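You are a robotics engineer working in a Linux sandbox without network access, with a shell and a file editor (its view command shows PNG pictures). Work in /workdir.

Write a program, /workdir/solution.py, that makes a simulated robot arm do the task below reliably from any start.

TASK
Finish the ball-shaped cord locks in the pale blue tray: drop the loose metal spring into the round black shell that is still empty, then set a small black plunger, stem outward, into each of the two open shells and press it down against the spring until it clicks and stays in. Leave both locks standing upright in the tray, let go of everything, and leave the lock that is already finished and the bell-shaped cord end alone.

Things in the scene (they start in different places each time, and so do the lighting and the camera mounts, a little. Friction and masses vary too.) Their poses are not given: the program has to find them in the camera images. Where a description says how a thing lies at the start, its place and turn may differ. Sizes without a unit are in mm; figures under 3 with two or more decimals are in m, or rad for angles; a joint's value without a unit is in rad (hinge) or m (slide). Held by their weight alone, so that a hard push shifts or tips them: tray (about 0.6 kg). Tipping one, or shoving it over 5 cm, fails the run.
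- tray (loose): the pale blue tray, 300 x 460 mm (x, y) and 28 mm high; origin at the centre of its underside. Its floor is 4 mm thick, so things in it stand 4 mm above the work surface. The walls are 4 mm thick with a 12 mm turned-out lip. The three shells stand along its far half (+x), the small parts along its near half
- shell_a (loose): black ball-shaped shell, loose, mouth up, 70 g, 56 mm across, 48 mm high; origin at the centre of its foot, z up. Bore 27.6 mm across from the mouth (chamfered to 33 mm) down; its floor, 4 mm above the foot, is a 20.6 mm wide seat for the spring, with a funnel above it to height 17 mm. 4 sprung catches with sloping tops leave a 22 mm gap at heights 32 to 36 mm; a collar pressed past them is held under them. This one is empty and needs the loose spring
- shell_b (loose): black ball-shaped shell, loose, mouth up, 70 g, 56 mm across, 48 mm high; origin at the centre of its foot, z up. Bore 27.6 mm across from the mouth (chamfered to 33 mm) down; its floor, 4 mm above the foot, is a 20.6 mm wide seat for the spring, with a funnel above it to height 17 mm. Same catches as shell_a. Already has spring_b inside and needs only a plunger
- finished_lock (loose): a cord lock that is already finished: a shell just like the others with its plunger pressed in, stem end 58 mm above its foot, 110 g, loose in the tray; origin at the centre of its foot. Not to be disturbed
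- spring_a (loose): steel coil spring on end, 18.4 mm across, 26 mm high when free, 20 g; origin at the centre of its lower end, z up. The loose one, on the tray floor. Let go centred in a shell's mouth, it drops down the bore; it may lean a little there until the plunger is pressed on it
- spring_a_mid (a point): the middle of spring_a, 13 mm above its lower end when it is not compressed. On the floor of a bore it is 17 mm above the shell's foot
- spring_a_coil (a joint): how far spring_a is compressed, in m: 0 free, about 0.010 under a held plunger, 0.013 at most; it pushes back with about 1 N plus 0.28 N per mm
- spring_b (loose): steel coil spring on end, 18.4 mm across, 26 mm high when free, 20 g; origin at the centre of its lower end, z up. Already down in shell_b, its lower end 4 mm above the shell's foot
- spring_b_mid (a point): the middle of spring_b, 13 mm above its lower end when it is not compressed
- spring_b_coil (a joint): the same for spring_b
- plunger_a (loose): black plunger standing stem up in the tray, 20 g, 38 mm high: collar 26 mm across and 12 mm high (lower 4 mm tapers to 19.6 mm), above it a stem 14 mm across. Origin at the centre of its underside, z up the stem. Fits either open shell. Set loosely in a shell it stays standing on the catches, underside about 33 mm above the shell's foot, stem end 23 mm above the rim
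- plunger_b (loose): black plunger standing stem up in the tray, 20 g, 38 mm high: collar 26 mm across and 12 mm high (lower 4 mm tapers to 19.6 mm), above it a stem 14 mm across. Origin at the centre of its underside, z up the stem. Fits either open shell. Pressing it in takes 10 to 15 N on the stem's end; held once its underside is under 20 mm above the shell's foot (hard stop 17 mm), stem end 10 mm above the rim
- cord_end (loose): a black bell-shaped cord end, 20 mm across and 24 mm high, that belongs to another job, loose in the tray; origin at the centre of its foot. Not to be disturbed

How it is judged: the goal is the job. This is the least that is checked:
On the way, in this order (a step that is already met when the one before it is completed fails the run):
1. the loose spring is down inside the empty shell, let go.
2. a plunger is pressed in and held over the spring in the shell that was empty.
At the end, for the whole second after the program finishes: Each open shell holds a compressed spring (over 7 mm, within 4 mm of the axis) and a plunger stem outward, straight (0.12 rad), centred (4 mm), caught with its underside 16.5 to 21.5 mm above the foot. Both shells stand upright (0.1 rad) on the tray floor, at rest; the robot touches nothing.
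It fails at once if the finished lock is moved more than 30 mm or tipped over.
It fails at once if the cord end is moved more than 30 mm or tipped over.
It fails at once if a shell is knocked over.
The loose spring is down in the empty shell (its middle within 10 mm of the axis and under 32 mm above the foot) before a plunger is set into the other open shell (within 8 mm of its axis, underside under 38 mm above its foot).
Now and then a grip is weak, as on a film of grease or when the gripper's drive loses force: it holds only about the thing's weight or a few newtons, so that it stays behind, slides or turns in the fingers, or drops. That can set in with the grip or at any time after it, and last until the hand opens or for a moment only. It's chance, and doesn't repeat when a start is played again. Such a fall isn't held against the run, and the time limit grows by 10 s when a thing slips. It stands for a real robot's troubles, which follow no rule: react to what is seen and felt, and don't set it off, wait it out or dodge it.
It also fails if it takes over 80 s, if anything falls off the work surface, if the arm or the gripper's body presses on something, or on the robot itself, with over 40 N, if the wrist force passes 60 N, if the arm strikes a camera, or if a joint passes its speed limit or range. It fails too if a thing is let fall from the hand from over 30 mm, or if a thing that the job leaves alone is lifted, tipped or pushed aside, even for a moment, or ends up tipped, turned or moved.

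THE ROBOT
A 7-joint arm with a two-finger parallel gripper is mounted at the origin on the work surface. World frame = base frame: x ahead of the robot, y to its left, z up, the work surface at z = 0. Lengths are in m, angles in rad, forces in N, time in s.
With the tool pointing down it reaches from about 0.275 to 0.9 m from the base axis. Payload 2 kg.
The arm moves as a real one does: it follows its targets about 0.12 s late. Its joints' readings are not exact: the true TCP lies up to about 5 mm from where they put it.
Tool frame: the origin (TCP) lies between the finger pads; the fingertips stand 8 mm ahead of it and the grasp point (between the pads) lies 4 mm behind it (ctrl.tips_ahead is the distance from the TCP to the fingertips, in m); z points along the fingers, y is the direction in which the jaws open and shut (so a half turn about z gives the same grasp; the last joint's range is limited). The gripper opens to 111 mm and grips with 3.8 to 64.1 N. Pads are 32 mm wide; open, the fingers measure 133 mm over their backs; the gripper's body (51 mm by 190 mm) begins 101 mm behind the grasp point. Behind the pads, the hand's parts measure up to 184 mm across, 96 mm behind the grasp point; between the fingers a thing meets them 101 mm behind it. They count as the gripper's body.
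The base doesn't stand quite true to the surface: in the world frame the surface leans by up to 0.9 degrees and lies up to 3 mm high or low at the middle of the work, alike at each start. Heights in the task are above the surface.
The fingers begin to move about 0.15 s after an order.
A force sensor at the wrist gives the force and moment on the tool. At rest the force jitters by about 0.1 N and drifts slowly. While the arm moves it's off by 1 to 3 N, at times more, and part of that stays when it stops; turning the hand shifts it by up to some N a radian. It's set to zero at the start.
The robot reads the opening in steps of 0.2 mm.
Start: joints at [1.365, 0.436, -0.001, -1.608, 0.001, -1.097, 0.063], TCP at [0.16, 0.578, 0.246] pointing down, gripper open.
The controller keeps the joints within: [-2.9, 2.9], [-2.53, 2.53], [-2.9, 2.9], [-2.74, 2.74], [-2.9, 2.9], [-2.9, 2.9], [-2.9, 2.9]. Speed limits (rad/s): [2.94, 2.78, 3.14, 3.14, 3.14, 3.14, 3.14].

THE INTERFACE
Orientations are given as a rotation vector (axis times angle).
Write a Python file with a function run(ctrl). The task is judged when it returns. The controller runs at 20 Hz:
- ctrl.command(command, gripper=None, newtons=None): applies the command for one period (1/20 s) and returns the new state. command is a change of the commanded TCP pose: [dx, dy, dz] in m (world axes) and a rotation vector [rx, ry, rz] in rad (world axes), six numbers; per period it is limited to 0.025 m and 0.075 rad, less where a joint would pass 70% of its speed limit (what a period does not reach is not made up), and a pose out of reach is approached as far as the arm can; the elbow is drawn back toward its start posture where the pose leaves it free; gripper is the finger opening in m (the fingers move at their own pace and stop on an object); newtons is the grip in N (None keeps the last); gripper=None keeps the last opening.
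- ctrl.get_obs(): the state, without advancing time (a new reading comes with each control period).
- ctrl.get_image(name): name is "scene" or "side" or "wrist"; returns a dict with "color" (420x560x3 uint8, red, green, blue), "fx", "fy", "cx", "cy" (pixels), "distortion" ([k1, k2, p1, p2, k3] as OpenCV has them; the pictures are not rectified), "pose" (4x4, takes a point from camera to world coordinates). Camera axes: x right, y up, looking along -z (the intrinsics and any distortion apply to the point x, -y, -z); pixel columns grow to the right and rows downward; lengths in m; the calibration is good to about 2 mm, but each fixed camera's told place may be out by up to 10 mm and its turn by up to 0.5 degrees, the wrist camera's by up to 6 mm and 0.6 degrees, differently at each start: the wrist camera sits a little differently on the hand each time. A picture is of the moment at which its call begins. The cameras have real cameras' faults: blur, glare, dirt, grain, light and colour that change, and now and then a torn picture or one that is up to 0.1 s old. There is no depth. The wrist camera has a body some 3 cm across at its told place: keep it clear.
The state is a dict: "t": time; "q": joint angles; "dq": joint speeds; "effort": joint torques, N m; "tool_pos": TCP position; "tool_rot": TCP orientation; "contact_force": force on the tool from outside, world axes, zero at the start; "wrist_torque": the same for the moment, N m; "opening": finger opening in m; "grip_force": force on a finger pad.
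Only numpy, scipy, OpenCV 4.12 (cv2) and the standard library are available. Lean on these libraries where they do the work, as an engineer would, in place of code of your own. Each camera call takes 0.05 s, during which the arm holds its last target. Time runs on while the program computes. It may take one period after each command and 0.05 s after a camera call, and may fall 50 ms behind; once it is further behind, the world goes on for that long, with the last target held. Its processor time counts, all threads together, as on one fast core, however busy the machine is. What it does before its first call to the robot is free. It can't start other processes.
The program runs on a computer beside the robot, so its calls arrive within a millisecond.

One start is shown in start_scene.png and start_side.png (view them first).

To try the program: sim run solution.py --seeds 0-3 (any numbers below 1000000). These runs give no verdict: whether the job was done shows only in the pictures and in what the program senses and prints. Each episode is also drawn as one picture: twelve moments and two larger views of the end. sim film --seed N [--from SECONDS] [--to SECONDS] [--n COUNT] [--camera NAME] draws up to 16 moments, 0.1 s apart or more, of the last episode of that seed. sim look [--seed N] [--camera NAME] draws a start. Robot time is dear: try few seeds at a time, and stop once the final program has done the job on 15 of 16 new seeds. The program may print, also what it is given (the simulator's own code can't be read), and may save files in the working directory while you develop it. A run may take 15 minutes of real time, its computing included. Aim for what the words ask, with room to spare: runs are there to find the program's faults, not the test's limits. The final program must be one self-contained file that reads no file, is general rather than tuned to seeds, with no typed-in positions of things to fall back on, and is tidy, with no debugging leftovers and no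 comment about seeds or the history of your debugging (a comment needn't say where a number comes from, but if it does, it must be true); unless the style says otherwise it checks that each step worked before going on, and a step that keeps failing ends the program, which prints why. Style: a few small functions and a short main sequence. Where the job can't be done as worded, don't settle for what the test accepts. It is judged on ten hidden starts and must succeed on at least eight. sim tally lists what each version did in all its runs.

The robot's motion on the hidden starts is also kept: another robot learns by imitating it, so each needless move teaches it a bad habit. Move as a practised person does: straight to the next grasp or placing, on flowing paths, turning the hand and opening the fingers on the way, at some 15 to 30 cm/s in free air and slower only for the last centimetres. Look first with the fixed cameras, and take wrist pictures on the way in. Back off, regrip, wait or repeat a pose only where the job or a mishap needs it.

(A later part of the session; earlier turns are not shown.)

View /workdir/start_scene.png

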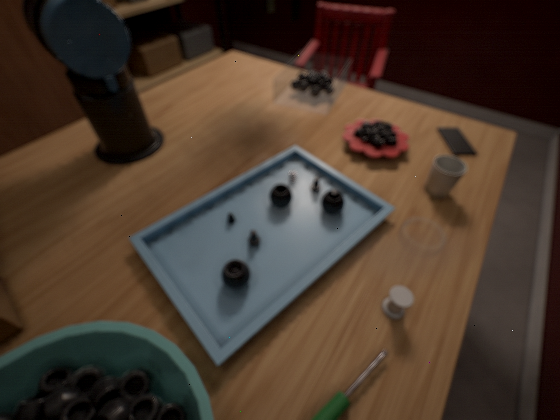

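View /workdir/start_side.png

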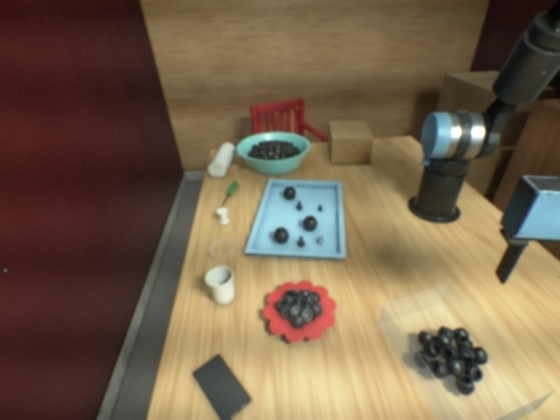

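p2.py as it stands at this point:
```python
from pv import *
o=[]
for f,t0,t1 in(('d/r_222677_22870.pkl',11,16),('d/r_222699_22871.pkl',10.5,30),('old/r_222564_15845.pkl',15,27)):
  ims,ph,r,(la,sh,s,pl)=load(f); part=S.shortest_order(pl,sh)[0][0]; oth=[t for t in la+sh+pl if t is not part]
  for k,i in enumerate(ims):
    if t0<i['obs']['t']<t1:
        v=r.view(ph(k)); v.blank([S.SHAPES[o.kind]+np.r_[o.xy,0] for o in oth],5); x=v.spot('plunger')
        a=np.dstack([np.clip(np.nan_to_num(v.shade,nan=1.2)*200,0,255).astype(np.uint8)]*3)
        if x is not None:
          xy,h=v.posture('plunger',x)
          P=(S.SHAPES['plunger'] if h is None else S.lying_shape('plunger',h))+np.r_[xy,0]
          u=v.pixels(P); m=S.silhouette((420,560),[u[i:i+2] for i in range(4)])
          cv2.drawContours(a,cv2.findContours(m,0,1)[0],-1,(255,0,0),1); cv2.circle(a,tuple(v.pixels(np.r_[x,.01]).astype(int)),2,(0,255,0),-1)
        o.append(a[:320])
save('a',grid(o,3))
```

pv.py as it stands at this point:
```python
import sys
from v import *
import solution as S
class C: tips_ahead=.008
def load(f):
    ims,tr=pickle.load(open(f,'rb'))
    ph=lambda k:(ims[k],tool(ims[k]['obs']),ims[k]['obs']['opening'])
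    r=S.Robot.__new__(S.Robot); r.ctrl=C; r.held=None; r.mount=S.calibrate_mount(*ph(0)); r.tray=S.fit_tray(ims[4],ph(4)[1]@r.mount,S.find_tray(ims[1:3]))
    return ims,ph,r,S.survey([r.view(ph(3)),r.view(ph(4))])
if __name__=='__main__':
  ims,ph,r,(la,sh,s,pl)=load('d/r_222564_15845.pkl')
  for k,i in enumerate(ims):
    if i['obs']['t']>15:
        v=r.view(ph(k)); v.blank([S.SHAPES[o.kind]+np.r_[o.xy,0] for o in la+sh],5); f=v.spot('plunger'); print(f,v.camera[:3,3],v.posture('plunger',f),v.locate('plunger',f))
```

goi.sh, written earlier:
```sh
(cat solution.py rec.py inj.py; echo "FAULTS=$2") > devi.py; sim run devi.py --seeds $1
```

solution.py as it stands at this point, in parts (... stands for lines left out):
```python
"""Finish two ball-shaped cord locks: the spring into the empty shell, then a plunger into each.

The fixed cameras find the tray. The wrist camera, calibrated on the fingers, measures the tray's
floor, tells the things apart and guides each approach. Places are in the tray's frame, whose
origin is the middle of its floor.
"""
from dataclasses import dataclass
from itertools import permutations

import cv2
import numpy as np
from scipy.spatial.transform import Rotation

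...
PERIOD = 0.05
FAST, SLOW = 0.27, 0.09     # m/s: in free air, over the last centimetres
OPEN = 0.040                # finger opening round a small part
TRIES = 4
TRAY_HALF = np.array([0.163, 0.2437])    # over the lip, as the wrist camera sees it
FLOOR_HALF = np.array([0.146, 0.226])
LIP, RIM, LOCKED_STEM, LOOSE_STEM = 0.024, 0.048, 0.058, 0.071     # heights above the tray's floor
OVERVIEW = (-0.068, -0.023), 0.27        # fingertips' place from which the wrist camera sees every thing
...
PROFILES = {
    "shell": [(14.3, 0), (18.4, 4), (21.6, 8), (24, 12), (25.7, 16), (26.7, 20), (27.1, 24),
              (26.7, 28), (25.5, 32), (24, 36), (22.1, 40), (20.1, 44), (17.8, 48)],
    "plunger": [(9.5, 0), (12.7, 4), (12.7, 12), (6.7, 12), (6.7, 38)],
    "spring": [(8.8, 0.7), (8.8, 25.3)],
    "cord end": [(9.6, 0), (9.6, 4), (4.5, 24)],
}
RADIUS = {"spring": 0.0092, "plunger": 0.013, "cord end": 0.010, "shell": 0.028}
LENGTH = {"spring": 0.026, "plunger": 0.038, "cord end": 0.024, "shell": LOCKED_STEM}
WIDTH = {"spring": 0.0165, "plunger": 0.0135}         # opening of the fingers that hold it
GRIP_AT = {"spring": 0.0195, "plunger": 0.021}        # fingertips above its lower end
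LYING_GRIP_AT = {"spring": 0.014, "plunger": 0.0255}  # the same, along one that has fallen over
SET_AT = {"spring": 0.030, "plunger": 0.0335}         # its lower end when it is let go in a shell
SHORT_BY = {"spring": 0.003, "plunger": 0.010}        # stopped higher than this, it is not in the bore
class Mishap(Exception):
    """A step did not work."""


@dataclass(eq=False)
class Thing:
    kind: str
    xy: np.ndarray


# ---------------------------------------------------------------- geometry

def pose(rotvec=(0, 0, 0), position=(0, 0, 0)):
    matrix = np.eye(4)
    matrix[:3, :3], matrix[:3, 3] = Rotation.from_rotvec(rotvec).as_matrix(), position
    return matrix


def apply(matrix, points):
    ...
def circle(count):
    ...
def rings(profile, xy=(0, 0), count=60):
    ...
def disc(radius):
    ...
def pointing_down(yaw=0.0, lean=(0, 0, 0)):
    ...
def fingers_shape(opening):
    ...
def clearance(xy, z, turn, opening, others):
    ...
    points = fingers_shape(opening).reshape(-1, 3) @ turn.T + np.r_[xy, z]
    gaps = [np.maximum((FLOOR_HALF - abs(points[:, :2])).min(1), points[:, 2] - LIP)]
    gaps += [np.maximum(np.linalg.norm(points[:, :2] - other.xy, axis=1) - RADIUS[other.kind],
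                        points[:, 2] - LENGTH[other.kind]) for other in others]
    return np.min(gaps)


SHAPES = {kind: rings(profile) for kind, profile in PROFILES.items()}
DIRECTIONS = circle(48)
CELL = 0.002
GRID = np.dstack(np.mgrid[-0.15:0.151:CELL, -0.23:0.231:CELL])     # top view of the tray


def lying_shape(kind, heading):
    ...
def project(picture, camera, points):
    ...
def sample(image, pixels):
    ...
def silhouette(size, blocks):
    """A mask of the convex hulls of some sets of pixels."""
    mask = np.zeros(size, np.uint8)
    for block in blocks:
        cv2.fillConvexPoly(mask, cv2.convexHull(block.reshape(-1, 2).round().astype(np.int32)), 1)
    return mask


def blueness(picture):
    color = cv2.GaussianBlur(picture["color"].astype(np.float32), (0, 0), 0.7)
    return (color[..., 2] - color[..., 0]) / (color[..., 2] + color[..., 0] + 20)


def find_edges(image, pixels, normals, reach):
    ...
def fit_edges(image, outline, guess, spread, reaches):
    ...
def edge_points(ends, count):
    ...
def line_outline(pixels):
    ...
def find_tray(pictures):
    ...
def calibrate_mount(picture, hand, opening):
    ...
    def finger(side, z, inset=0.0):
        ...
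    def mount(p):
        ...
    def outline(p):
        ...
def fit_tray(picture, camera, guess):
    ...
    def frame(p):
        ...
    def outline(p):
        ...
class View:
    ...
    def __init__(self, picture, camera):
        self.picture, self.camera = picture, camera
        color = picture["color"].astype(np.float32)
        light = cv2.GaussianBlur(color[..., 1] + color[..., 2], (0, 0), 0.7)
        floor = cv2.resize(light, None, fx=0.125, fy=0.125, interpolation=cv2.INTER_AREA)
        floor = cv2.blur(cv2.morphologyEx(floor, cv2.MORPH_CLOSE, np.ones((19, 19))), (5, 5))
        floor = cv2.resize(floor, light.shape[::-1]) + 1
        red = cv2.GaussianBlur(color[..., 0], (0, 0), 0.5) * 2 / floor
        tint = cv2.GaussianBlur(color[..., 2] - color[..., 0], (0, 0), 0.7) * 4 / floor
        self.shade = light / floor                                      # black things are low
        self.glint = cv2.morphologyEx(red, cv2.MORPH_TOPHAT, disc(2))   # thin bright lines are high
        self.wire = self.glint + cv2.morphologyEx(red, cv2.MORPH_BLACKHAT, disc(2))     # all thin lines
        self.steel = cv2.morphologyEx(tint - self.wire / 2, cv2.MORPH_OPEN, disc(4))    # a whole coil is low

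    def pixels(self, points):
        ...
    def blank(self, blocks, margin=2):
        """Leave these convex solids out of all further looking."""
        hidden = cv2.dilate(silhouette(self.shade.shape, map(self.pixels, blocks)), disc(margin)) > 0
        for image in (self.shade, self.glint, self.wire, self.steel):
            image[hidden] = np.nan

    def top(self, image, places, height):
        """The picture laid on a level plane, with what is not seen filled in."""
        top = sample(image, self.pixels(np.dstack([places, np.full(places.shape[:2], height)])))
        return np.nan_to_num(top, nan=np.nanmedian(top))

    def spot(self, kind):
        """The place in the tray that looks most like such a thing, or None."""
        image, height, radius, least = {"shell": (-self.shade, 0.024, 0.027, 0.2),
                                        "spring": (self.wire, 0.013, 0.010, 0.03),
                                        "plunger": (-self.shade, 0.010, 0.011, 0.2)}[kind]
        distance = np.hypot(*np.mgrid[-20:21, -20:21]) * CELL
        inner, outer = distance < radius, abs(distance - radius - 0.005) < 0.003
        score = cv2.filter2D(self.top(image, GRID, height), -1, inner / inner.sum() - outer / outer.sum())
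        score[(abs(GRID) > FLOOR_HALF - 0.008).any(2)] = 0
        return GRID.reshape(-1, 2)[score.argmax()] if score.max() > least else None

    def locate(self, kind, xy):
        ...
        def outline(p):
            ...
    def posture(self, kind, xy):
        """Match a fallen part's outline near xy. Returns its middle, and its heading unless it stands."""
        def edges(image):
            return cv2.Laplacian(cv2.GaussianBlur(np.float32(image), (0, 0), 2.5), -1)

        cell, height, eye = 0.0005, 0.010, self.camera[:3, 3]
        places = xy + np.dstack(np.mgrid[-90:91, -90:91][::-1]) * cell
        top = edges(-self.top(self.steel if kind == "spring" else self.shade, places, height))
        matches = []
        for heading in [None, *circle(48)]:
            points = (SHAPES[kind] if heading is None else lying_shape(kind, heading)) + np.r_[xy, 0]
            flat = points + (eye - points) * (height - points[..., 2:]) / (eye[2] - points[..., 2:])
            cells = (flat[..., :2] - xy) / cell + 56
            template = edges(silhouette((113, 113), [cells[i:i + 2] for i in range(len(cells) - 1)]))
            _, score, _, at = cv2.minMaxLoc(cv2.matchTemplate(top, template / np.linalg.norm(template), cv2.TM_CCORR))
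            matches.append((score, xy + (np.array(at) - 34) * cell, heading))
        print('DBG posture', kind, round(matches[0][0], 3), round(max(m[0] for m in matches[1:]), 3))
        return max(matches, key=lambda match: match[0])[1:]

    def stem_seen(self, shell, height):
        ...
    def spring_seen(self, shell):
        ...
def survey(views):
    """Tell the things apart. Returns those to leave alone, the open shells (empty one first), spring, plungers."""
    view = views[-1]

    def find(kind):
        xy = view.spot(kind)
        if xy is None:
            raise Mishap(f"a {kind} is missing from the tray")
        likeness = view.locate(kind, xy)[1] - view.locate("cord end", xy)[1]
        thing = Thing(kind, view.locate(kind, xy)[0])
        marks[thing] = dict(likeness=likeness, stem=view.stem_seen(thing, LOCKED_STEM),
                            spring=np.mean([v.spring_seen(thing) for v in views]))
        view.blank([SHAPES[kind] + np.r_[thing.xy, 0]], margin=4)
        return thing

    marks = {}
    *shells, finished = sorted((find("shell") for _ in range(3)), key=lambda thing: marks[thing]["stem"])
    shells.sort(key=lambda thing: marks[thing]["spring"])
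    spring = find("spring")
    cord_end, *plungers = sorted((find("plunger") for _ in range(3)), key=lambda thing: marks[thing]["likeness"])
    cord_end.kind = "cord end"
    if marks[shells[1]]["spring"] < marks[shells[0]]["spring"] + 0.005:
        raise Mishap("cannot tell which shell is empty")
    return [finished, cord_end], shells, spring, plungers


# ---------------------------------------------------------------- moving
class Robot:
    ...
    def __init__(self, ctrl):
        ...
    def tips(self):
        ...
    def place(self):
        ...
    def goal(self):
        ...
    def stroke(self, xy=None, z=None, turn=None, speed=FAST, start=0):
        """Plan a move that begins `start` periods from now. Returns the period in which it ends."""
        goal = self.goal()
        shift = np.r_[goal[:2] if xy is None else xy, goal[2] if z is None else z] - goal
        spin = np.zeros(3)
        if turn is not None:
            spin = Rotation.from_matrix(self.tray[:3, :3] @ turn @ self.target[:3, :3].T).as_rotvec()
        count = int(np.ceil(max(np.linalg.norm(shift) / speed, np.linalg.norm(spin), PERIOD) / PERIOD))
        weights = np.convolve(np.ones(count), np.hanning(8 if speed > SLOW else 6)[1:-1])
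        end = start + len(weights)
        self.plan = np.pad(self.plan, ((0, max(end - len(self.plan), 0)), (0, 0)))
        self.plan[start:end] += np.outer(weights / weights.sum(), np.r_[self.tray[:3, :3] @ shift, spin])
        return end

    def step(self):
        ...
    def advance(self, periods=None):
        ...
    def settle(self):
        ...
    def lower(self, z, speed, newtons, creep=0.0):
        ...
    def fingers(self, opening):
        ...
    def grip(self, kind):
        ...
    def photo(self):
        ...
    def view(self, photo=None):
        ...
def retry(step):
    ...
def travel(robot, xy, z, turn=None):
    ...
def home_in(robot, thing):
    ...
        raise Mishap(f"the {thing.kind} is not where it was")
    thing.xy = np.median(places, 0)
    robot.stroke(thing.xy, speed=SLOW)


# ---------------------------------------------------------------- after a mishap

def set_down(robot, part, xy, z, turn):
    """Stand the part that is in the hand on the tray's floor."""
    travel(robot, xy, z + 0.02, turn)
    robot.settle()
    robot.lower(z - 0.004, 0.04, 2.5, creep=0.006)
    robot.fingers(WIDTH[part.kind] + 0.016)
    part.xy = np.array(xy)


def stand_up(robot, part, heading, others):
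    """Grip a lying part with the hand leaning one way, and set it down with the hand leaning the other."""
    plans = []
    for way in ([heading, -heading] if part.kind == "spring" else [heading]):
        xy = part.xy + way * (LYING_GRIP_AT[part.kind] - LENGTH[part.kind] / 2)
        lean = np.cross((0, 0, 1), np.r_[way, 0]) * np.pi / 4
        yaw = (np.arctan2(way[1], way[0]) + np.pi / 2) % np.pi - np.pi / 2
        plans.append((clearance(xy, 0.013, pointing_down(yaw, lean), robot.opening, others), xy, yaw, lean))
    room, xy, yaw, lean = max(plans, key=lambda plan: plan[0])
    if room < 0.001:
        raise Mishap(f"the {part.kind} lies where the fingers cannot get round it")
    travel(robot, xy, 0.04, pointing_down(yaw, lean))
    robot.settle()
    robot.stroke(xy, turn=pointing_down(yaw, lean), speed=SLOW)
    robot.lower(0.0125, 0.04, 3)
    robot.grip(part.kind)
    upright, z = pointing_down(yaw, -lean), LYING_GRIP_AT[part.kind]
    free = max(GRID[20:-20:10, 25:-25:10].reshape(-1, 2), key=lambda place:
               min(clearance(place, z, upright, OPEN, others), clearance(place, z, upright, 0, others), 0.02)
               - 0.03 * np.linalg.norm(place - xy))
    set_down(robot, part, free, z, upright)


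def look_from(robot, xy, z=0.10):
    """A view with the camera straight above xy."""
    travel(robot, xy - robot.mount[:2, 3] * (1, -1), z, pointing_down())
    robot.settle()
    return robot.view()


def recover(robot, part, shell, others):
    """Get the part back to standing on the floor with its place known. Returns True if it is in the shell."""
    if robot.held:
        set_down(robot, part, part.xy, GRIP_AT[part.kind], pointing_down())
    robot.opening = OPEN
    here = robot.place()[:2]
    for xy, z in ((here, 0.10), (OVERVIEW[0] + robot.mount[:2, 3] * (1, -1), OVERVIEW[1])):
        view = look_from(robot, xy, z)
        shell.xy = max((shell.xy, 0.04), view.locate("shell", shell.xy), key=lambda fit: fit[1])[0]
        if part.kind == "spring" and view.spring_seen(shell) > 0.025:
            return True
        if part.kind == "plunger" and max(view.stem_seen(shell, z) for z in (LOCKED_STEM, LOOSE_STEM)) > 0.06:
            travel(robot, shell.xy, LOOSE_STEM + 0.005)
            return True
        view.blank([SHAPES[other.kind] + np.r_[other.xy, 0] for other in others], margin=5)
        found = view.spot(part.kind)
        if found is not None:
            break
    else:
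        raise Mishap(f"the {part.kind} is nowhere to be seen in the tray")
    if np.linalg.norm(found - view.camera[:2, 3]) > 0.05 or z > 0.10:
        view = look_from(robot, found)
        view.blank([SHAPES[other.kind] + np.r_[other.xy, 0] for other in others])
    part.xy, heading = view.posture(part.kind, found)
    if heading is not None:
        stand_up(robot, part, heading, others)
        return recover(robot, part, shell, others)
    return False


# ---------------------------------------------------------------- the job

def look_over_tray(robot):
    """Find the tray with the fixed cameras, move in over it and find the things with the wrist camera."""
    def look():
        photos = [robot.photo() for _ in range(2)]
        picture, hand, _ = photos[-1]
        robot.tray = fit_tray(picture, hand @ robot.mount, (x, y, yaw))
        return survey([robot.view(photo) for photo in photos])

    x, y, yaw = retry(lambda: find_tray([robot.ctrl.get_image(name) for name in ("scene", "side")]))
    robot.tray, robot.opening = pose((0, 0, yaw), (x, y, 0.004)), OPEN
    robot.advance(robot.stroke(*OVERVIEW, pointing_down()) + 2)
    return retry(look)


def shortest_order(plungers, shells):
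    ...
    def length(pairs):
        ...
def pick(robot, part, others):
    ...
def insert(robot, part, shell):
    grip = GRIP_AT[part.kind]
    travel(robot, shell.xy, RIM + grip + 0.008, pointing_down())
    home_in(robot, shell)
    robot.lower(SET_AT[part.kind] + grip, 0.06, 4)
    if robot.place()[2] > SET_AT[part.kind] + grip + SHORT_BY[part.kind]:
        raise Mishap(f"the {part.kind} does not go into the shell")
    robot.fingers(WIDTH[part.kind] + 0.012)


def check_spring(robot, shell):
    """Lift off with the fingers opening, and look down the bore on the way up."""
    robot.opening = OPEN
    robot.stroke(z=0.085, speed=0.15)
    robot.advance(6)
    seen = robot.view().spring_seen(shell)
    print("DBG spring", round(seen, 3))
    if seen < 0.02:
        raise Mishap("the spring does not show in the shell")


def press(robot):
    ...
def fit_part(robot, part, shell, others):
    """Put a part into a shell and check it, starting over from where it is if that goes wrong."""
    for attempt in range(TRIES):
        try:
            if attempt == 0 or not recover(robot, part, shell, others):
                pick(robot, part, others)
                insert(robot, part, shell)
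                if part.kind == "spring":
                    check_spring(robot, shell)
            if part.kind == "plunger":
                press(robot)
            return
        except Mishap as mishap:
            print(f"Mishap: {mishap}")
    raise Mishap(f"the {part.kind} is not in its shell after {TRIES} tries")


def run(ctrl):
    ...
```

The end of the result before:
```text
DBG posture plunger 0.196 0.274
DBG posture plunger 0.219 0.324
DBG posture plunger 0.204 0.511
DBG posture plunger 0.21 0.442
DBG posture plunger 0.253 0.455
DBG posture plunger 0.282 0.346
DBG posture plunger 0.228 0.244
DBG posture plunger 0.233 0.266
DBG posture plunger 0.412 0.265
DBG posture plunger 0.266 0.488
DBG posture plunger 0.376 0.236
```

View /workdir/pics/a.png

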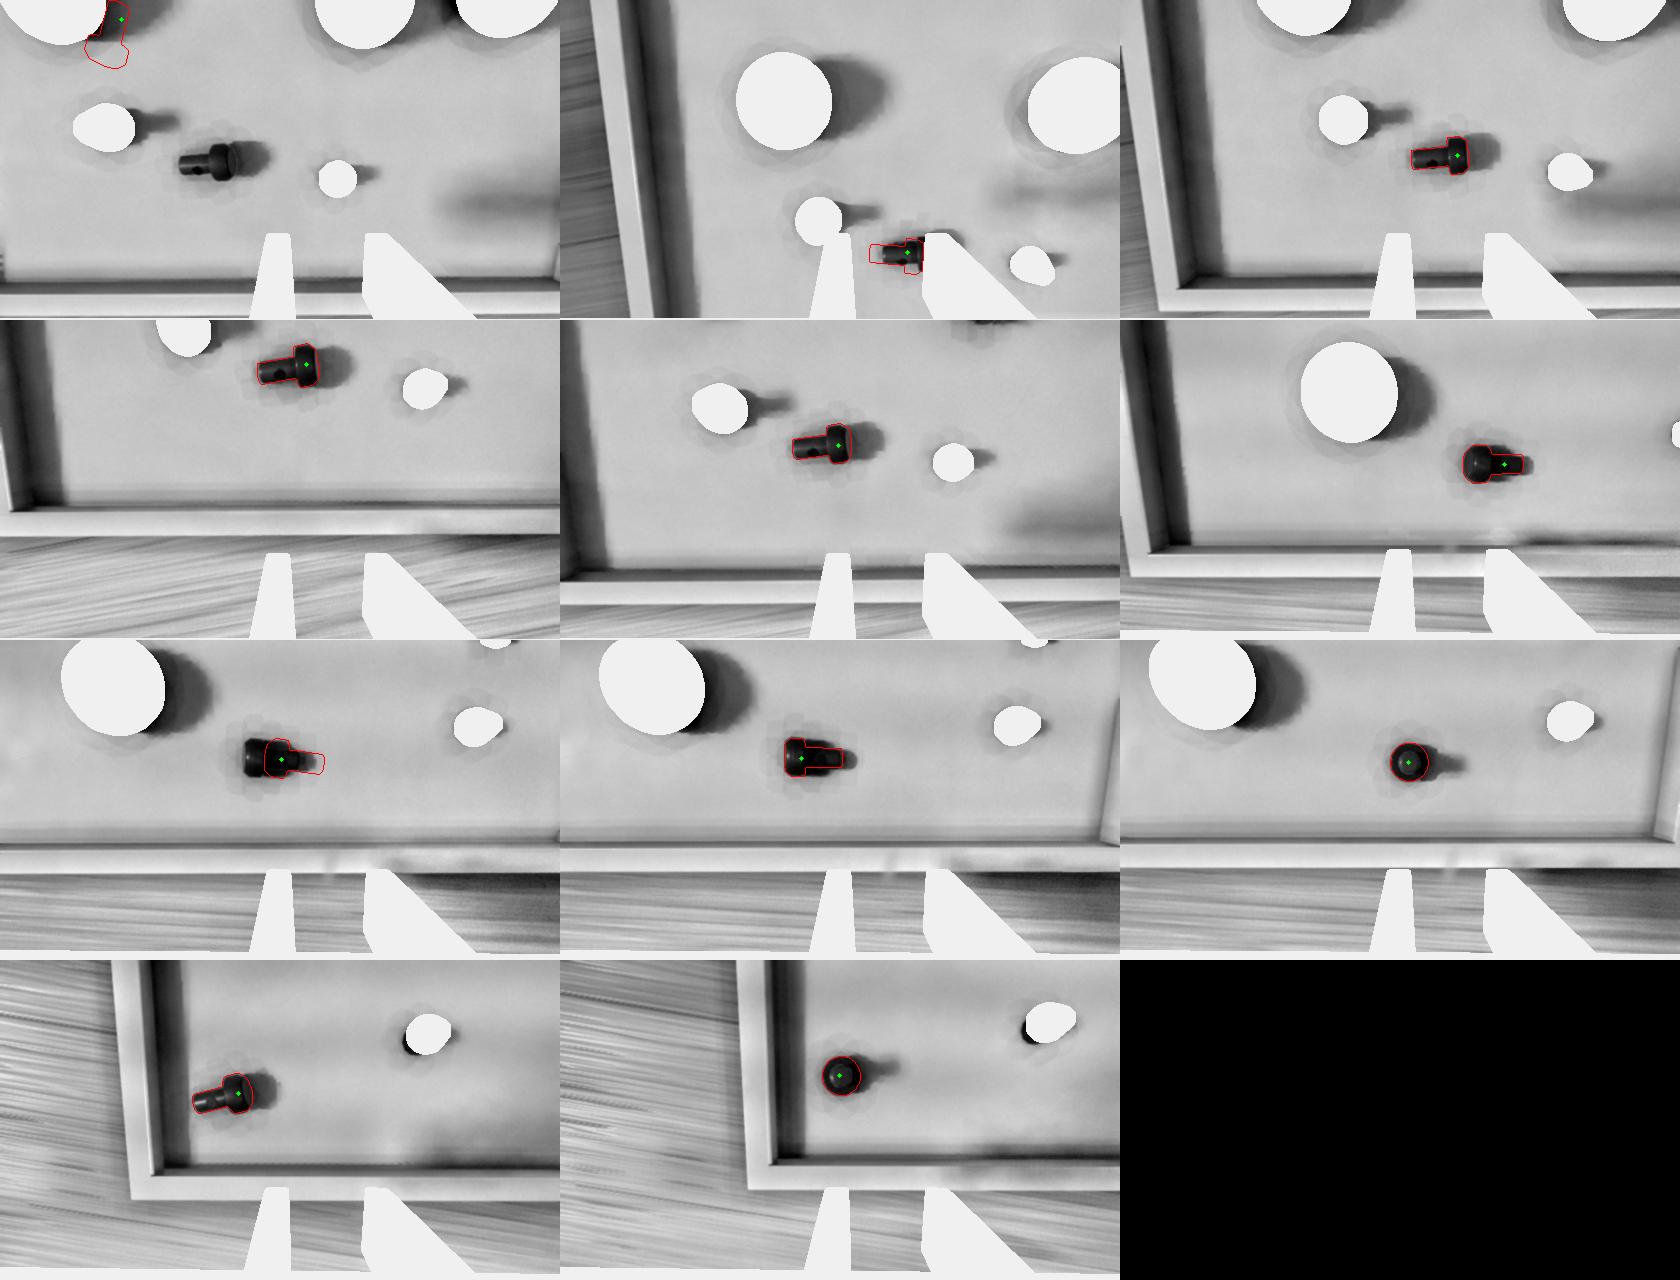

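```bash
cd /workdir; python3 - <<'E'
s=open('solution.py').read()
def rep(a,b):
    global s
    assert s.count(a)==1,a
    s=s.replace(a,b)
rep('''        tint = cv2.GaussianBlur(color[..., 2] - color[..., 0], (0, 0), 0.7) * 4 / floor
        self.shade = light / floor                                      # black things are low
''','''        tint = cv2.GaussianBlur(color[..., 2] - color[..., 0], (0, 0), 0.7) * 4 / floor
        self.shade = light / floor                                      # black things are low
        self.plastic = tint + 0.3 * self.shade                          # and lower than their blue shadows
''')
rep("(self.shade, self.glint, self.wire, self.steel)","(self.shade, self.plastic, self.glint, self.wire, self.steel)")
rep('''        """The picture laid on a level plane, with what is not seen filled in."""
        top = sample(image, self.pixels(np.dstack([places, np.full(places.shape[:2], height)])))
        return np.nan_to_num(top, nan=np.nanmedian(top))
''','''        """The picture laid on a level plane."""
        return sample(image, self.pixels(np.dstack([places, np.full(places.shape[:2], height)])))
''')
rep('''        inner, outer = distance < radius, abs(distance - radius - 0.005) < 0.003
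        score = cv2.filter2D(self.top(image, GRID, height), -1, inner / inner.sum() - outer / outer.sum())
        score[(abs(GRID) > FLOOR_HALF - 0.008).any(2)] = 0
''','''        top = self.top(image, GRID, height)
        inner, seen = masked_mean(top, distance < radius)
        score = (inner - masked_mean(top, abs(distance - radius - 0.005) < 0.003)[0]) * seen
        score[(abs(GRID) > FLOOR_HALF - 0.008).any(2)] = 0
''')
rep('''def blueness(picture):''','''def masked_mean(image, window):
    """The mean in a window round each pixel, leaving out NaNs, and the share of the window it covers."""
    kernel = window / window.sum()
    seen = cv2.filter2D(np.float32(~np.isnan(image)), -1, kernel)
    return cv2.filter2D(np.nan_to_num(image), -1, kernel) / np.maximum(seen, 0.01), seen


def blueness(picture):''')
rep('''            return cv2.Laplacian(cv2.GaussianBlur(np.float32(image), (0, 0), 2.5), -1)
''','''            return np.nan_to_num(cv2.Laplacian(cv2.GaussianBlur(np.float32(image), (0, 0), 2.5), -1))
''')
rep('''self.steel if kind == "spring" else self.shade, places, height''','''self.steel if kind == "spring" else self.plastic, places, height''')
rep('''        return GRID.reshape(-1, 2)[score.argmax()]''','''        if DBG: print('DBG spot', kind, round(score.max(), 2), end=' ')
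        return GRID.reshape(-1, 2)[score.argmax()]''')
rep("TRIES = 4\n","TRIES = 4\nDBG = False\n")
rep('''        likeness = view.locate(kind, xy)[1] - view.locate("cord end", xy)[1]
        thing = Thing(kind, view.locate(kind, xy)[0])
        marks[thing] = dict(likeness=likeness, stem=view.stem_seen(thing, LOCKED_STEM),
                            spring=np.mean([v.spring_seen(thing) for v in views]))
        view.blank([SHAPES[kind] + np.r_[thing.xy, 0]], margin=4)
        return thing

    marks = {}
    *shells, finished = sorted((find("shell") for _ in range(3)), key=lambda thing: marks[thing]["stem"])
    shells.sort(key=lambda thing: marks[thing]["spring"])
    spring = find("spring")
    cord_end, *plungers = sorted((find("plunger") for _ in range(3)), key=lambda thing: marks[thing]["likeness"])
    cord_end.kind = "cord end"
    if marks[shells[1]]["spring"] < marks[shells[0]]["spring"] + 0.005:
        raise Mishap("cannot tell which shell is empty")
''','''        thing = Thing(kind, view.locate(kind, xy)[0])
        unexplained.blank([thing], margin=4)
        return thing

    def springiness(shell):
        return np.mean([v.spring_seen(shell) for v in views])

    def slimness(thing):
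        return view.locate("cord end", thing.xy)[1] - view.locate("plunger", thing.xy)[1]

    *shells, finished = sorted((find("shell") for _ in range(3)), key=lambda s: view.stem_seen(s, LOCKED_STEM))
    shells.sort(key=springiness)
    if springiness(shells[1]) < springiness(shells[0]) + 0.005:
        raise Mishap("cannot tell which shell is empty")
    spring = find("spring")
    *plungers, slimmest = sorted((find("plunger") for _ in range(3)), key=slimness)
    cord_end = Thing("cord end", view.locate("cord end", slimmest.xy)[0])
''')
rep('''    view = views[-1]

    def find(kind):
        xy = view.spot(kind)''','''    view, unexplained = views[-1], deepcopy(views[-1])

    def find(kind):
        xy = unexplained.spot(kind)''')
rep("unexplained.blank([thing], margin=4)","unexplained.blank([thing.shape()], margin=4)")
rep("    xy: np.ndarray\n","    xy: np.ndarray\n\n    def shape(self):\n        return SHAPES[self.kind] + np.r_[self.xy, 0]\n")
s=s.replace("[SHAPES[other.kind] + np.r_[other.xy, 0] for other in others]","[other.shape() for other in others]")
rep("from dataclasses","from copy import deepcopy\nfrom dataclasses")
open('solution.py','w').write(s)
E
python3 p2.py; python3 -c "
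from pv import *
S.DBG=True
for f in sorted(glob.glob('old/r_*')+glob.glob('d/r_*')): load(f); print()" | sed 's/DBG spot//g'
```

View /workdir/pics/a.png

```text
DBG posture plunger 0.269 0.52
DBG posture plunger 0.117 0.271
DBG posture plunger 0.19 0.581
DBG posture plunger 0.199 0.556
DBG posture plunger 0.249 0.52
DBG posture plunger 0.266 0.368
DBG posture plunger 0.248 0.245
DBG posture plunger 0.254 0.263
DBG posture plunger 0.555 0.267
DBG posture plunger 0.191 0.372
DBG posture plunger 0.428 0.2
 shell 0.49  shell 0.46  shell 0.44  spring 0.11  plunger 0.45  plunger 0.44  plunger 0.42 
 shell 0.56  shell 0.55  shell 0.52  spring 0.13  plunger 0.6  plunger 0.44  plunger 0.4 
 shell 0.6  shell 0.59  shell 0.5  spring 0.1  plunger 0.54  plunger 0.52  plunger 0.5 
 shell 0.59  shell 0.59  shell 0.55  spring 0.11  plunger 0.61  plunger 0.54  plunger 0.51 
 shell 0.61  shell 0.56  shell 0.55  spring 0.22  plunger 0.5  plunger 0.49  plunger 0.45 
 shell 0.61  shell 0.61  shell 0.57  spring 0.11  plunger 0.55  plunger 0.52  plunger 0.48 
 shell 0.59  shell 0.59  shell 0.55  spring 0.1  plunger 0.62  plunger 0.5  plunger 0.43 
 shell 0.55  shell 0.55  shell 0.5  spring 0.14  plunger 0.55  plunger 0.49  plunger 0.46 
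 shell 0.61  shell 0.57  shell 0.54  spring 0.22  plunger 0.49  plunger 0.49  plunger 0.45 
 shell 0.56  shell 0.55  shell 0.5  spring 0.06  plunger 0.6  plunger 0.46  plunger 0.44 
 shell 0.58  shell 0.57  shell 0.56  spring 0.11  plunger 0.58  plunger 0.5  plunger 0.43 
 shell 0.6  shell 0.57  shell 0.56  spring 0.1  plunger 0.61  plunger 0.52  plunger 0.41 
 shell 0.53  shell 0.42  shell 0.41  spring 0.14  plunger 0.48  plunger 0.36  plunger 0.32 
 shell 0.55  shell 0.55  shell 0.54  spring 0.12  plunger 0.48  plunger 0.46  plunger 0.43 
 shell 0.59  shell 0.59  shell 0.55  spring 0.1  plunger 0.57  plunger 0.47  plunger 0.47 
 shell 0.61  shell 0.6  shell 0.57  spring 0.12  plunger 0.57  plunger 0.52  plunger 0.48 
 shell 0.51  shell 0.51  shell 0.49  spring 0.09  plunger 0.5  plunger 0.35  plunger 0.34 
 shell 0.59  shell 0.57  shell 0.55  spring 0.07  plunger 0.52  plunger 0.48  plunger 0.46 
 shell 0.57  shell 0.57  shell 0.57  spring 0.12  plunger 0.56  plunger 0.48  plunger 0.47
```

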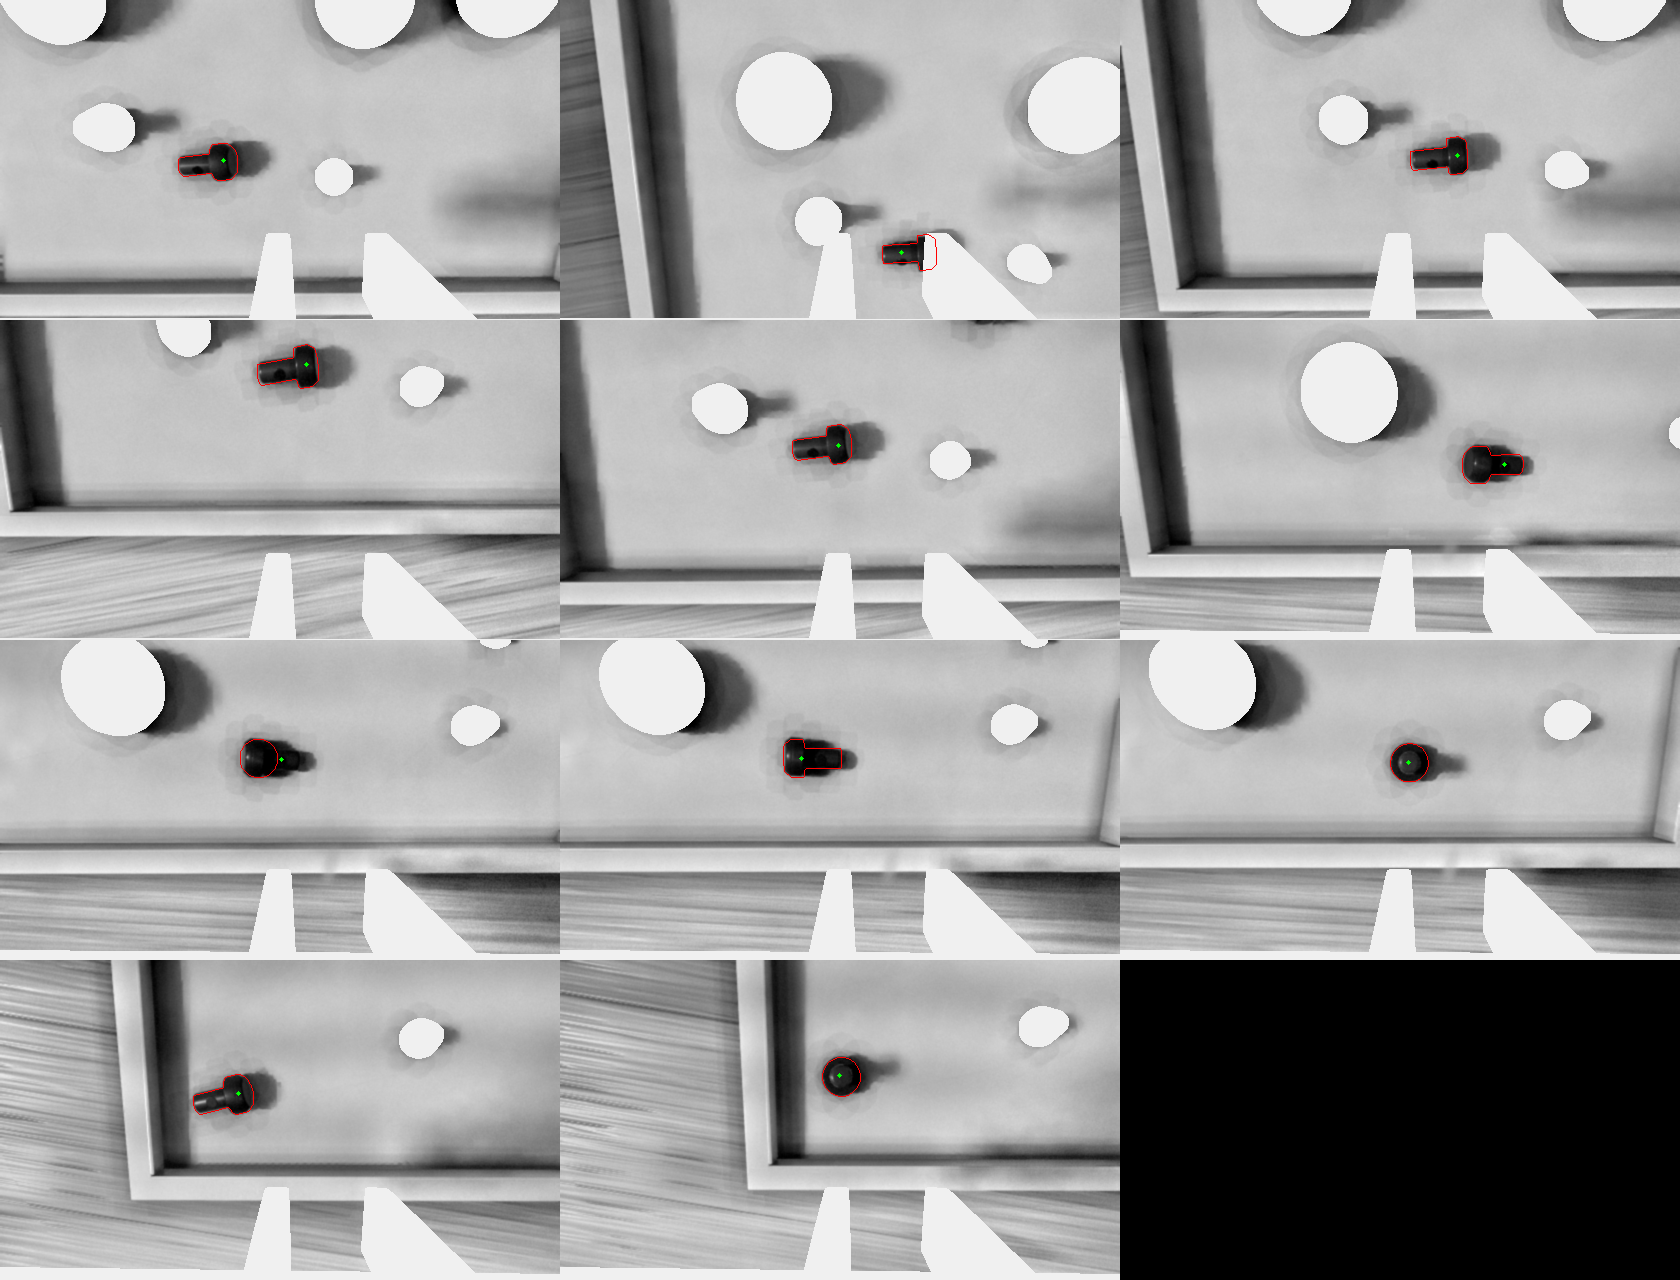

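```bash
cd /workdir; python3 -c "
from pv import *
d=np.hypot(*np.mgrid[-20:21,-20:21])*S.CELL
def sc(v,im,h,rad,xy):
  top=v.top(im,S.GRID,h); a,s=S.masked_mean(top,d<rad); m=(a-S.masked_mean(top,abs(d-rad-.005)<.003)[0])*s
  return m[np.linalg.norm(S.GRID-xy,axis=2)<.008].max()
for f in sorted(glob.glob('old/r_*')+glob.glob('d/r_*')):
  ims,ph,r,(la,sh,s,pl)=load(f)
  for k in (3,4):
    v=r.view(ph(k)); T=[s,*pl,la[1]]
    print(np.round([sc(v,v.wire,.013,.01,t.xy) for t in T],3),np.round([sc(v,v.glint,.013,.01,t.xy) for t in T],3),np.round([sc(v,-v.shade,.01,.011,t.xy) for t in T],2))
"
```

```text
[0.122 0.049 0.031 0.018] [0.075 0.018 0.014 0.005] [0.3  0.45 0.43 0.42]
[0.112 0.041 0.027 0.016] [0.074 0.019 0.012 0.003] [0.31 0.45 0.44 0.42]
[0.109 0.021 0.016 0.034] [0.085 0.009 0.008 0.011] [0.33 0.41 0.4  0.55]
[0.133 0.019 0.017 0.04 ] [0.097 0.008 0.009 0.014] [0.34 0.44 0.4  0.6 ]
[0.142 0.07  0.01  0.037] [0.075 0.023 0.003 0.013] [0.3  0.52 0.52 0.54]
[0.096 0.07  0.005 0.036] [0.055 0.026 0.002 0.014] [0.3  0.5  0.52 0.54]
[0.118 0.055 0.028 0.033] [0.096 0.028 0.017 0.012] [0.46 0.49 0.52 0.64]
[0.113 0.052 0.025 0.03 ] [0.081 0.023 0.015 0.011] [0.48 0.51 0.54 0.61]
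[0.151 0.06  0.025 0.056] [0.08  0.027 0.01  0.021] [0.38 0.49 0.45 0.49]
[0.223 0.059 0.026 0.063] [0.1   0.024 0.011 0.024] [0.39 0.49 0.45 0.5 ]
[0.073 0.03  0.011 0.027] [0.051 0.013 0.006 0.01 ] [0.43 0.49 0.51 0.55]
[0.106 0.03  0.008 0.03 ] [0.066 0.015 0.005 0.012] [0.44 0.48 0.52 0.55]
[0.1   0.055 0.014 0.014] [0.071 0.023 0.009 0.001] [0.36 0.49 0.43 0.61]
[0.105 0.079 0.018 0.026] [0.073 0.028 0.009 0.006] [0.39 0.5  0.43 0.62]
[0.125 0.048 0.015 0.032] [0.091 0.023 0.005 0.007] [0.27 0.46 0.47 0.55]
[0.138 0.056 0.015 0.035] [0.096 0.027 0.005 0.01 ] [0.29 0.46 0.49 0.55]
[0.161 0.064 0.026 0.054] [0.082 0.029 0.01  0.022] [0.38 0.49 0.45 0.49]
[0.225 0.058 0.022 0.057] [0.102 0.024 0.009 0.023] [0.38 0.49 0.45 0.49]
[0.05  0.031 0.01  0.008] [0.037 0.017 0.004 0.001] [0.35 0.45 0.45 0.58]
[0.062 0.041 0.013 0.008] [0.047 0.022 0.007 0.001] [0.36 0.44 0.46 0.6 ]
[0.086 0.023 0.01  0.019] [0.051 0.014 0.005 0.006] [0.42 0.43 0.49 0.56]
[0.109 0.025 0.011 0.024] [0.076 0.014 0.004 0.007] [0.39 0.43 0.5  0.58]
[0.085 0.067 0.028 0.01 ] [0.073 0.028 0.016 0.001] [0.33 0.51 0.41 0.59]
[0.1   0.084 0.024 0.016] [0.07  0.029 0.015 0.002] [0.38 0.52 0.41 0.61]
[0.089 0.023 0.024 0.015] [0.054 0.014 0.011 0.005] [0.29 0.31 0.35 0.47]
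[0.14  0.028 0.028 0.017] [0.074 0.013 0.016 0.005] [0.3  0.32 0.36 0.48]
[0.086 0.035 0.036 0.02 ] [0.066 0.02  0.02  0.009] [0.3  0.42 0.44 0.44]
[0.123 0.04  0.04  0.038] [0.098 0.021 0.021 0.015] [0.3  0.43 0.48 0.46]
[0.098 0.032 0.027 0.026] [0.075 0.018 0.013 0.009] [0.4  0.48 0.46 0.58]
[0.098 0.042 0.019 0.027] [0.073 0.019 0.007 0.009] [0.4  0.47 0.47 0.57]
[0.122 0.024 0.021 0.034] [0.085 0.011 0.011 0.012] [0.33 0.48 0.51 0.57]
[0.118 0.021 0.019 0.034] [0.093 0.01  0.008 0.009] [0.29 0.48 0.52 0.57]
[0.076 0.035 0.037 0.031] [0.071 0.019 0.014 0.014] [0.28 0.38 0.38 0.55]
[0.091 0.029 0.027 0.029] [0.085 0.015 0.013 0.013] [0.29 0.34 0.35 0.5 ]
[0.098 0.032 0.028 0.032] [0.067 0.017 0.012 0.008] [0.33 0.48 0.49 0.52]
[0.072 0.04  0.026 0.025] [0.054 0.017 0.013 0.008] [0.33 0.46 0.48 0.52]
[0.133 0.03  0.021 0.031] [0.103 0.016 0.01  0.009] [0.33 0.46 0.51 0.55]
[0.122 0.028 0.017 0.025] [0.074 0.014 0.009 0.007] [0.31 0.48 0.47 0.56]
```

```bash
cd /workdir; python3 - <<'E'
s=open('solution.py').read()
def rep(a,b):
    global s
    assert s.count(a)==1,a
    s=s.replace(a,b)
rep('"spring": (self.wire, 0.013, 0.010, 0.03)','"spring": (self.glint, 0.013, 0.010, 0.02)')
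rep('''        self.wire = self.glint + cv2.morphologyEx(red, cv2.MORPH_BLACKHAT, disc(2))     # all thin lines
        self.steel = cv2.morphologyEx(tint - self.wire / 2, cv2.MORPH_OPEN, disc(4))    # a whole coil is low
''','''        wires = self.glint + cv2.morphologyEx(red, cv2.MORPH_BLACKHAT, disc(2))
        self.steel = cv2.morphologyEx(tint - wires / 2, cv2.MORPH_OPEN, disc(4))    # a whole coil is low
''')
rep("self.glint, self.wire, self.steel","self.glint, self.steel")
rep("matches.append((score, xy + (np.array(at) - 34) * cell, heading))","matches.append((score * (0.87 if heading is None else 1), xy + (np.array(at) - 34) * cell, heading))")
rep("        if DBG: print('DBG spot', kind, round(score.max(), 2), end=' ')\n","")
rep("DBG = False\n","")
rep("            spin = Rotation.from_matrix(self.tray[:3, :3] @ turn @ self.target[:3, :3].T).as_rotvec()","""            planned = pose(self.plan[:, 3:].sum(0)) @ self.target
            spin = Rotation.from_matrix(self.tray[:3, :3] @ turn @ planned[:3, :3].T).as_rotvec()""")
rep('''SHAPES = {kind''','''def free_place(near, others):
    """A place on the floor close to `near` with room all round it for a leaning hand."""
    gaps = [(FLOOR_HALF - abs(GRID)).min(2)]
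    gaps += [np.linalg.norm(GRID - other.xy, axis=2) - RADIUS[other.kind] for other in others]
    score = np.minimum(np.min(gaps, 0), 0.07) - 0.03 * np.linalg.norm(GRID - near, axis=2)
    return GRID.reshape(-1, 2)[score.argmax()]


SHAPES = {kind''')
i=s.index("def set_down("); j=s.index("# ---------------------------------------------------------------- the job")
s=s[:i]+'''def set_down(robot, part, xy, z, turn):
    """Put the part that is in the hand on the floor, which it meets with the fingertips at about z."""
    travel(robot, xy, z + 0.02, turn)
    robot.settle()
    robot.lower(z - 0.004, 0.04, 2.5, creep=0.006)
    robot.fingers(WIDTH[part.kind] + 0.016)


def stand_up(robot, part, heading, others):
    """Grip a lying part with the hand leaning one way, and set it down with the hand leaning the other.

    If there is no room to lean, grip it from straight above and lay it where there is.
    """
    yaw = (np.arctan2(heading[1], heading[0]) + np.pi / 2) % np.pi - np.pi / 2
    ways = [heading, -heading] if part.kind == "spring" else [heading]
    along, opening = LYING_GRIP_AT[part.kind], WIDTH[part.kind] + 0.014
    grips = []      # place, height and turn of the fingertips; their height and turn on setting down
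    for way in ways:
        lean = np.cross((0, 0, 1), np.r_[way, 0]) * np.pi / 4
        grips.append((part.xy + way * (along - LENGTH[part.kind] / 2), 0.013, pointing_down(yaw, lean),
                      along, pointing_down(yaw, -lean)))
    grips += [(part.xy + way * 0.012, 0.003, pointing_down(yaw), 0.003, pointing_down()) for way in ways]
    grips = [grip for grip in grips if clearance(*grip[:3], opening, others) > 0.002]
    if not grips:
        raise Mishap(f"the {part.kind} lies where the fingers cannot get round it")
    xy, z, turn, *setting = grips[0]
    robot.opening = opening
    travel(robot, xy, 0.04, turn)
    robot.settle()
    robot.stroke(xy, turn=turn, speed=SLOW)
    robot.lower(z, 0.04, 3)
    robot.grip(part.kind)
    set_down(robot, part, free_place(xy, others), *setting)


def look_from(robot, xy, z=0.10):
    """A view with the camera straight above xy."""
    robot.opening = OPEN
    travel(robot, xy - robot.mount[:2, 3] * (1, -1), z, pointing_down())
    robot.settle()
    return robot.view()


def search(robot, part, shell, others):
    """Look for a lost part, here and then all over the tray. Returns its place, or None if it is in the shell."""
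    for xy, z in ((robot.place()[:2], 0.10), (np.zeros(2), OVERVIEW[1])):
        view = look_from(robot, xy, z)
        place, support = view.locate("shell", shell.xy)
        if support > 0.04:
            shell.xy = place
        if (view.spring_seen(shell) > SPRING_GLINT if part.kind == "spring" else
                max(view.stem_seen(shell, height) for height in (LOCKED_STEM, LOOSE_STEM)) > 0.06):
            return None
        view.blank([other.shape() for other in others], margin=5)
        found = view.spot(part.kind)
        if found is None:
            continue
        if z > 0.10 or np.linalg.norm(found - xy) > 0.05:
            view = look_from(robot, found)
            view.blank([other.shape() for other in others])
        return view.posture(part.kind, found)
    raise Mishap(f"the {part.kind} is nowhere to be seen in the tray")


def recover(robot, part, shell, others):
    """Get the part standing on the floor again, its place known. Returns True if it is in the shell instead."""
    if robot.held:
        set_down(robot, part, part.xy, GRIP_AT[part.kind], pointing_down())
    for _ in range(TRIES):
        found = search(robot, part, shell, others)
        if found is None:
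            return True
        part.xy, heading = found
        if heading is None:
            return False
        stand_up(robot, part, heading, others)
    raise Mishap(f"the {part.kind} does not stay upright")


'''+s[j:]
rep("Returns its place, or None if it is in the shell.","Returns its posture, or None if it is in the shell.")
rep("TRIES = 4\n","TRIES = 4\nSPRING_GLINT = 0.02         # a bore that glints more than this has a spring in it\n")
rep('''    robot.fingers(WIDTH[part.kind] + 0.012)


def check_spring(robot, shell):
    """Lift off with the fingers opening, and look down the bore on the way up."""
    robot.opening = OPEN
    robot.stroke(z=0.085, speed=0.15)
    robot.advance(6)
''','''    robot.fingers(OPEN if part.kind == "spring" else WIDTH[part.kind] + 0.010)


def check_spring(robot, shell):
    """Look down the bore while lifting off."""
    robot.stroke(z=0.080)
    robot.advance(2)
''')
rep("if seen < 0.02:","if seen < SPRING_GLINT:")
rep('''            if attempt == 0 or not recover(robot, part, shell, others):
                pick(robot, part, others)
                insert(robot, part, shell)
                if part.kind == "spring":
                    check_spring(robot, shell)
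            if part.kind == "plunger":
                press(robot)
            return
''','''            if attempt == 0 or not recover(robot, part, shell, others):
                pick(robot, part, others)
                insert(robot, part, shell)
            elif part.kind == "spring":
                return
            else:
                travel(robot, shell.xy, LOOSE_STEM + 0.005)
            return check_spring(robot, shell) if part.kind == "spring" else press(robot)
''')
open('solution.py','w').write(s)
E
mv d/r_* old/; sh goi.sh 20 '[(2,11)]' | grep -v drawn;  sh goi.sh 22-24 '[(1,13)]' | grep -v drawn
```

```text
seed 20: ran (45.41 s, 0.16 s of it while the program computed)
  peaks (forces smoothed over 0.04 s; joint_speed as a share of its limit): {'wrist_N': 22.47, 'joint_speed': 0.62}
  printed:
    DBG spring 0.073
    inject 2 10.86
    Mishap: the plunger slipped out of the fingers
    DBG posture plunger 0.226 0.495
    DBG posture plunger 0.141 0.454
    DBG posture plunger 0.528 0.277
    DBG True 0.053
    DBG True 0.0535
    Both locks are finished.
    d/r_222861_27057.pkl
1 run
seed 22: ran (27.52 s, 0.17 s of it while the program computed)
  peaks (forces smoothed over 0.04 s; joint_speed as a share of its limit): {'wrist_N': 22.59, 'joint_speed': 0.21}
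  printed:
    inject 1 6.12
    Mishap: the spring slipped out of the fingers
    DBG posture spring 0.471 0.28
    DBG spring 0.143
    DBG True 0.0534
    DBG True 0.0532
    Both locks are finished.
    d/r_222895_29005.pkl
seed 23: ran (26.31 s, 0.16 s of it while the program computed)
  peaks (forces smoothed over 0.04 s; joint_speed as a share of its limit): {'wrist_N': 23.26, 'joint_speed': 0.21}
  printed:
    inject 1 6.06
    Mishap: the spring slipped out of the fingers
    DBG posture spring 0.44 0.265
    DBG spring 0.225
    DBG True 0.0537
    DBG True 0.053
    Both locks are finished.
    d/r_222894_29007.pkl
seed 24: ran (4.52 s, 0.07 s of it while the program computed)
  peaks (forces smoothed over 0.04 s; joint_speed as a share of its limit): {'wrist_N': 1.85, 'joint_speed': 0.2}
  printed:
    Trying again: the wrist camera does not see the tray's edge
    Trying again: the wrist camera does not see the tray's edge
    Trying again: the wrist camera does not see the tray's edge
    Stopped: the wrist camera does not see the tray's edge
    d/r_222871_29006.pkl
3 run
```

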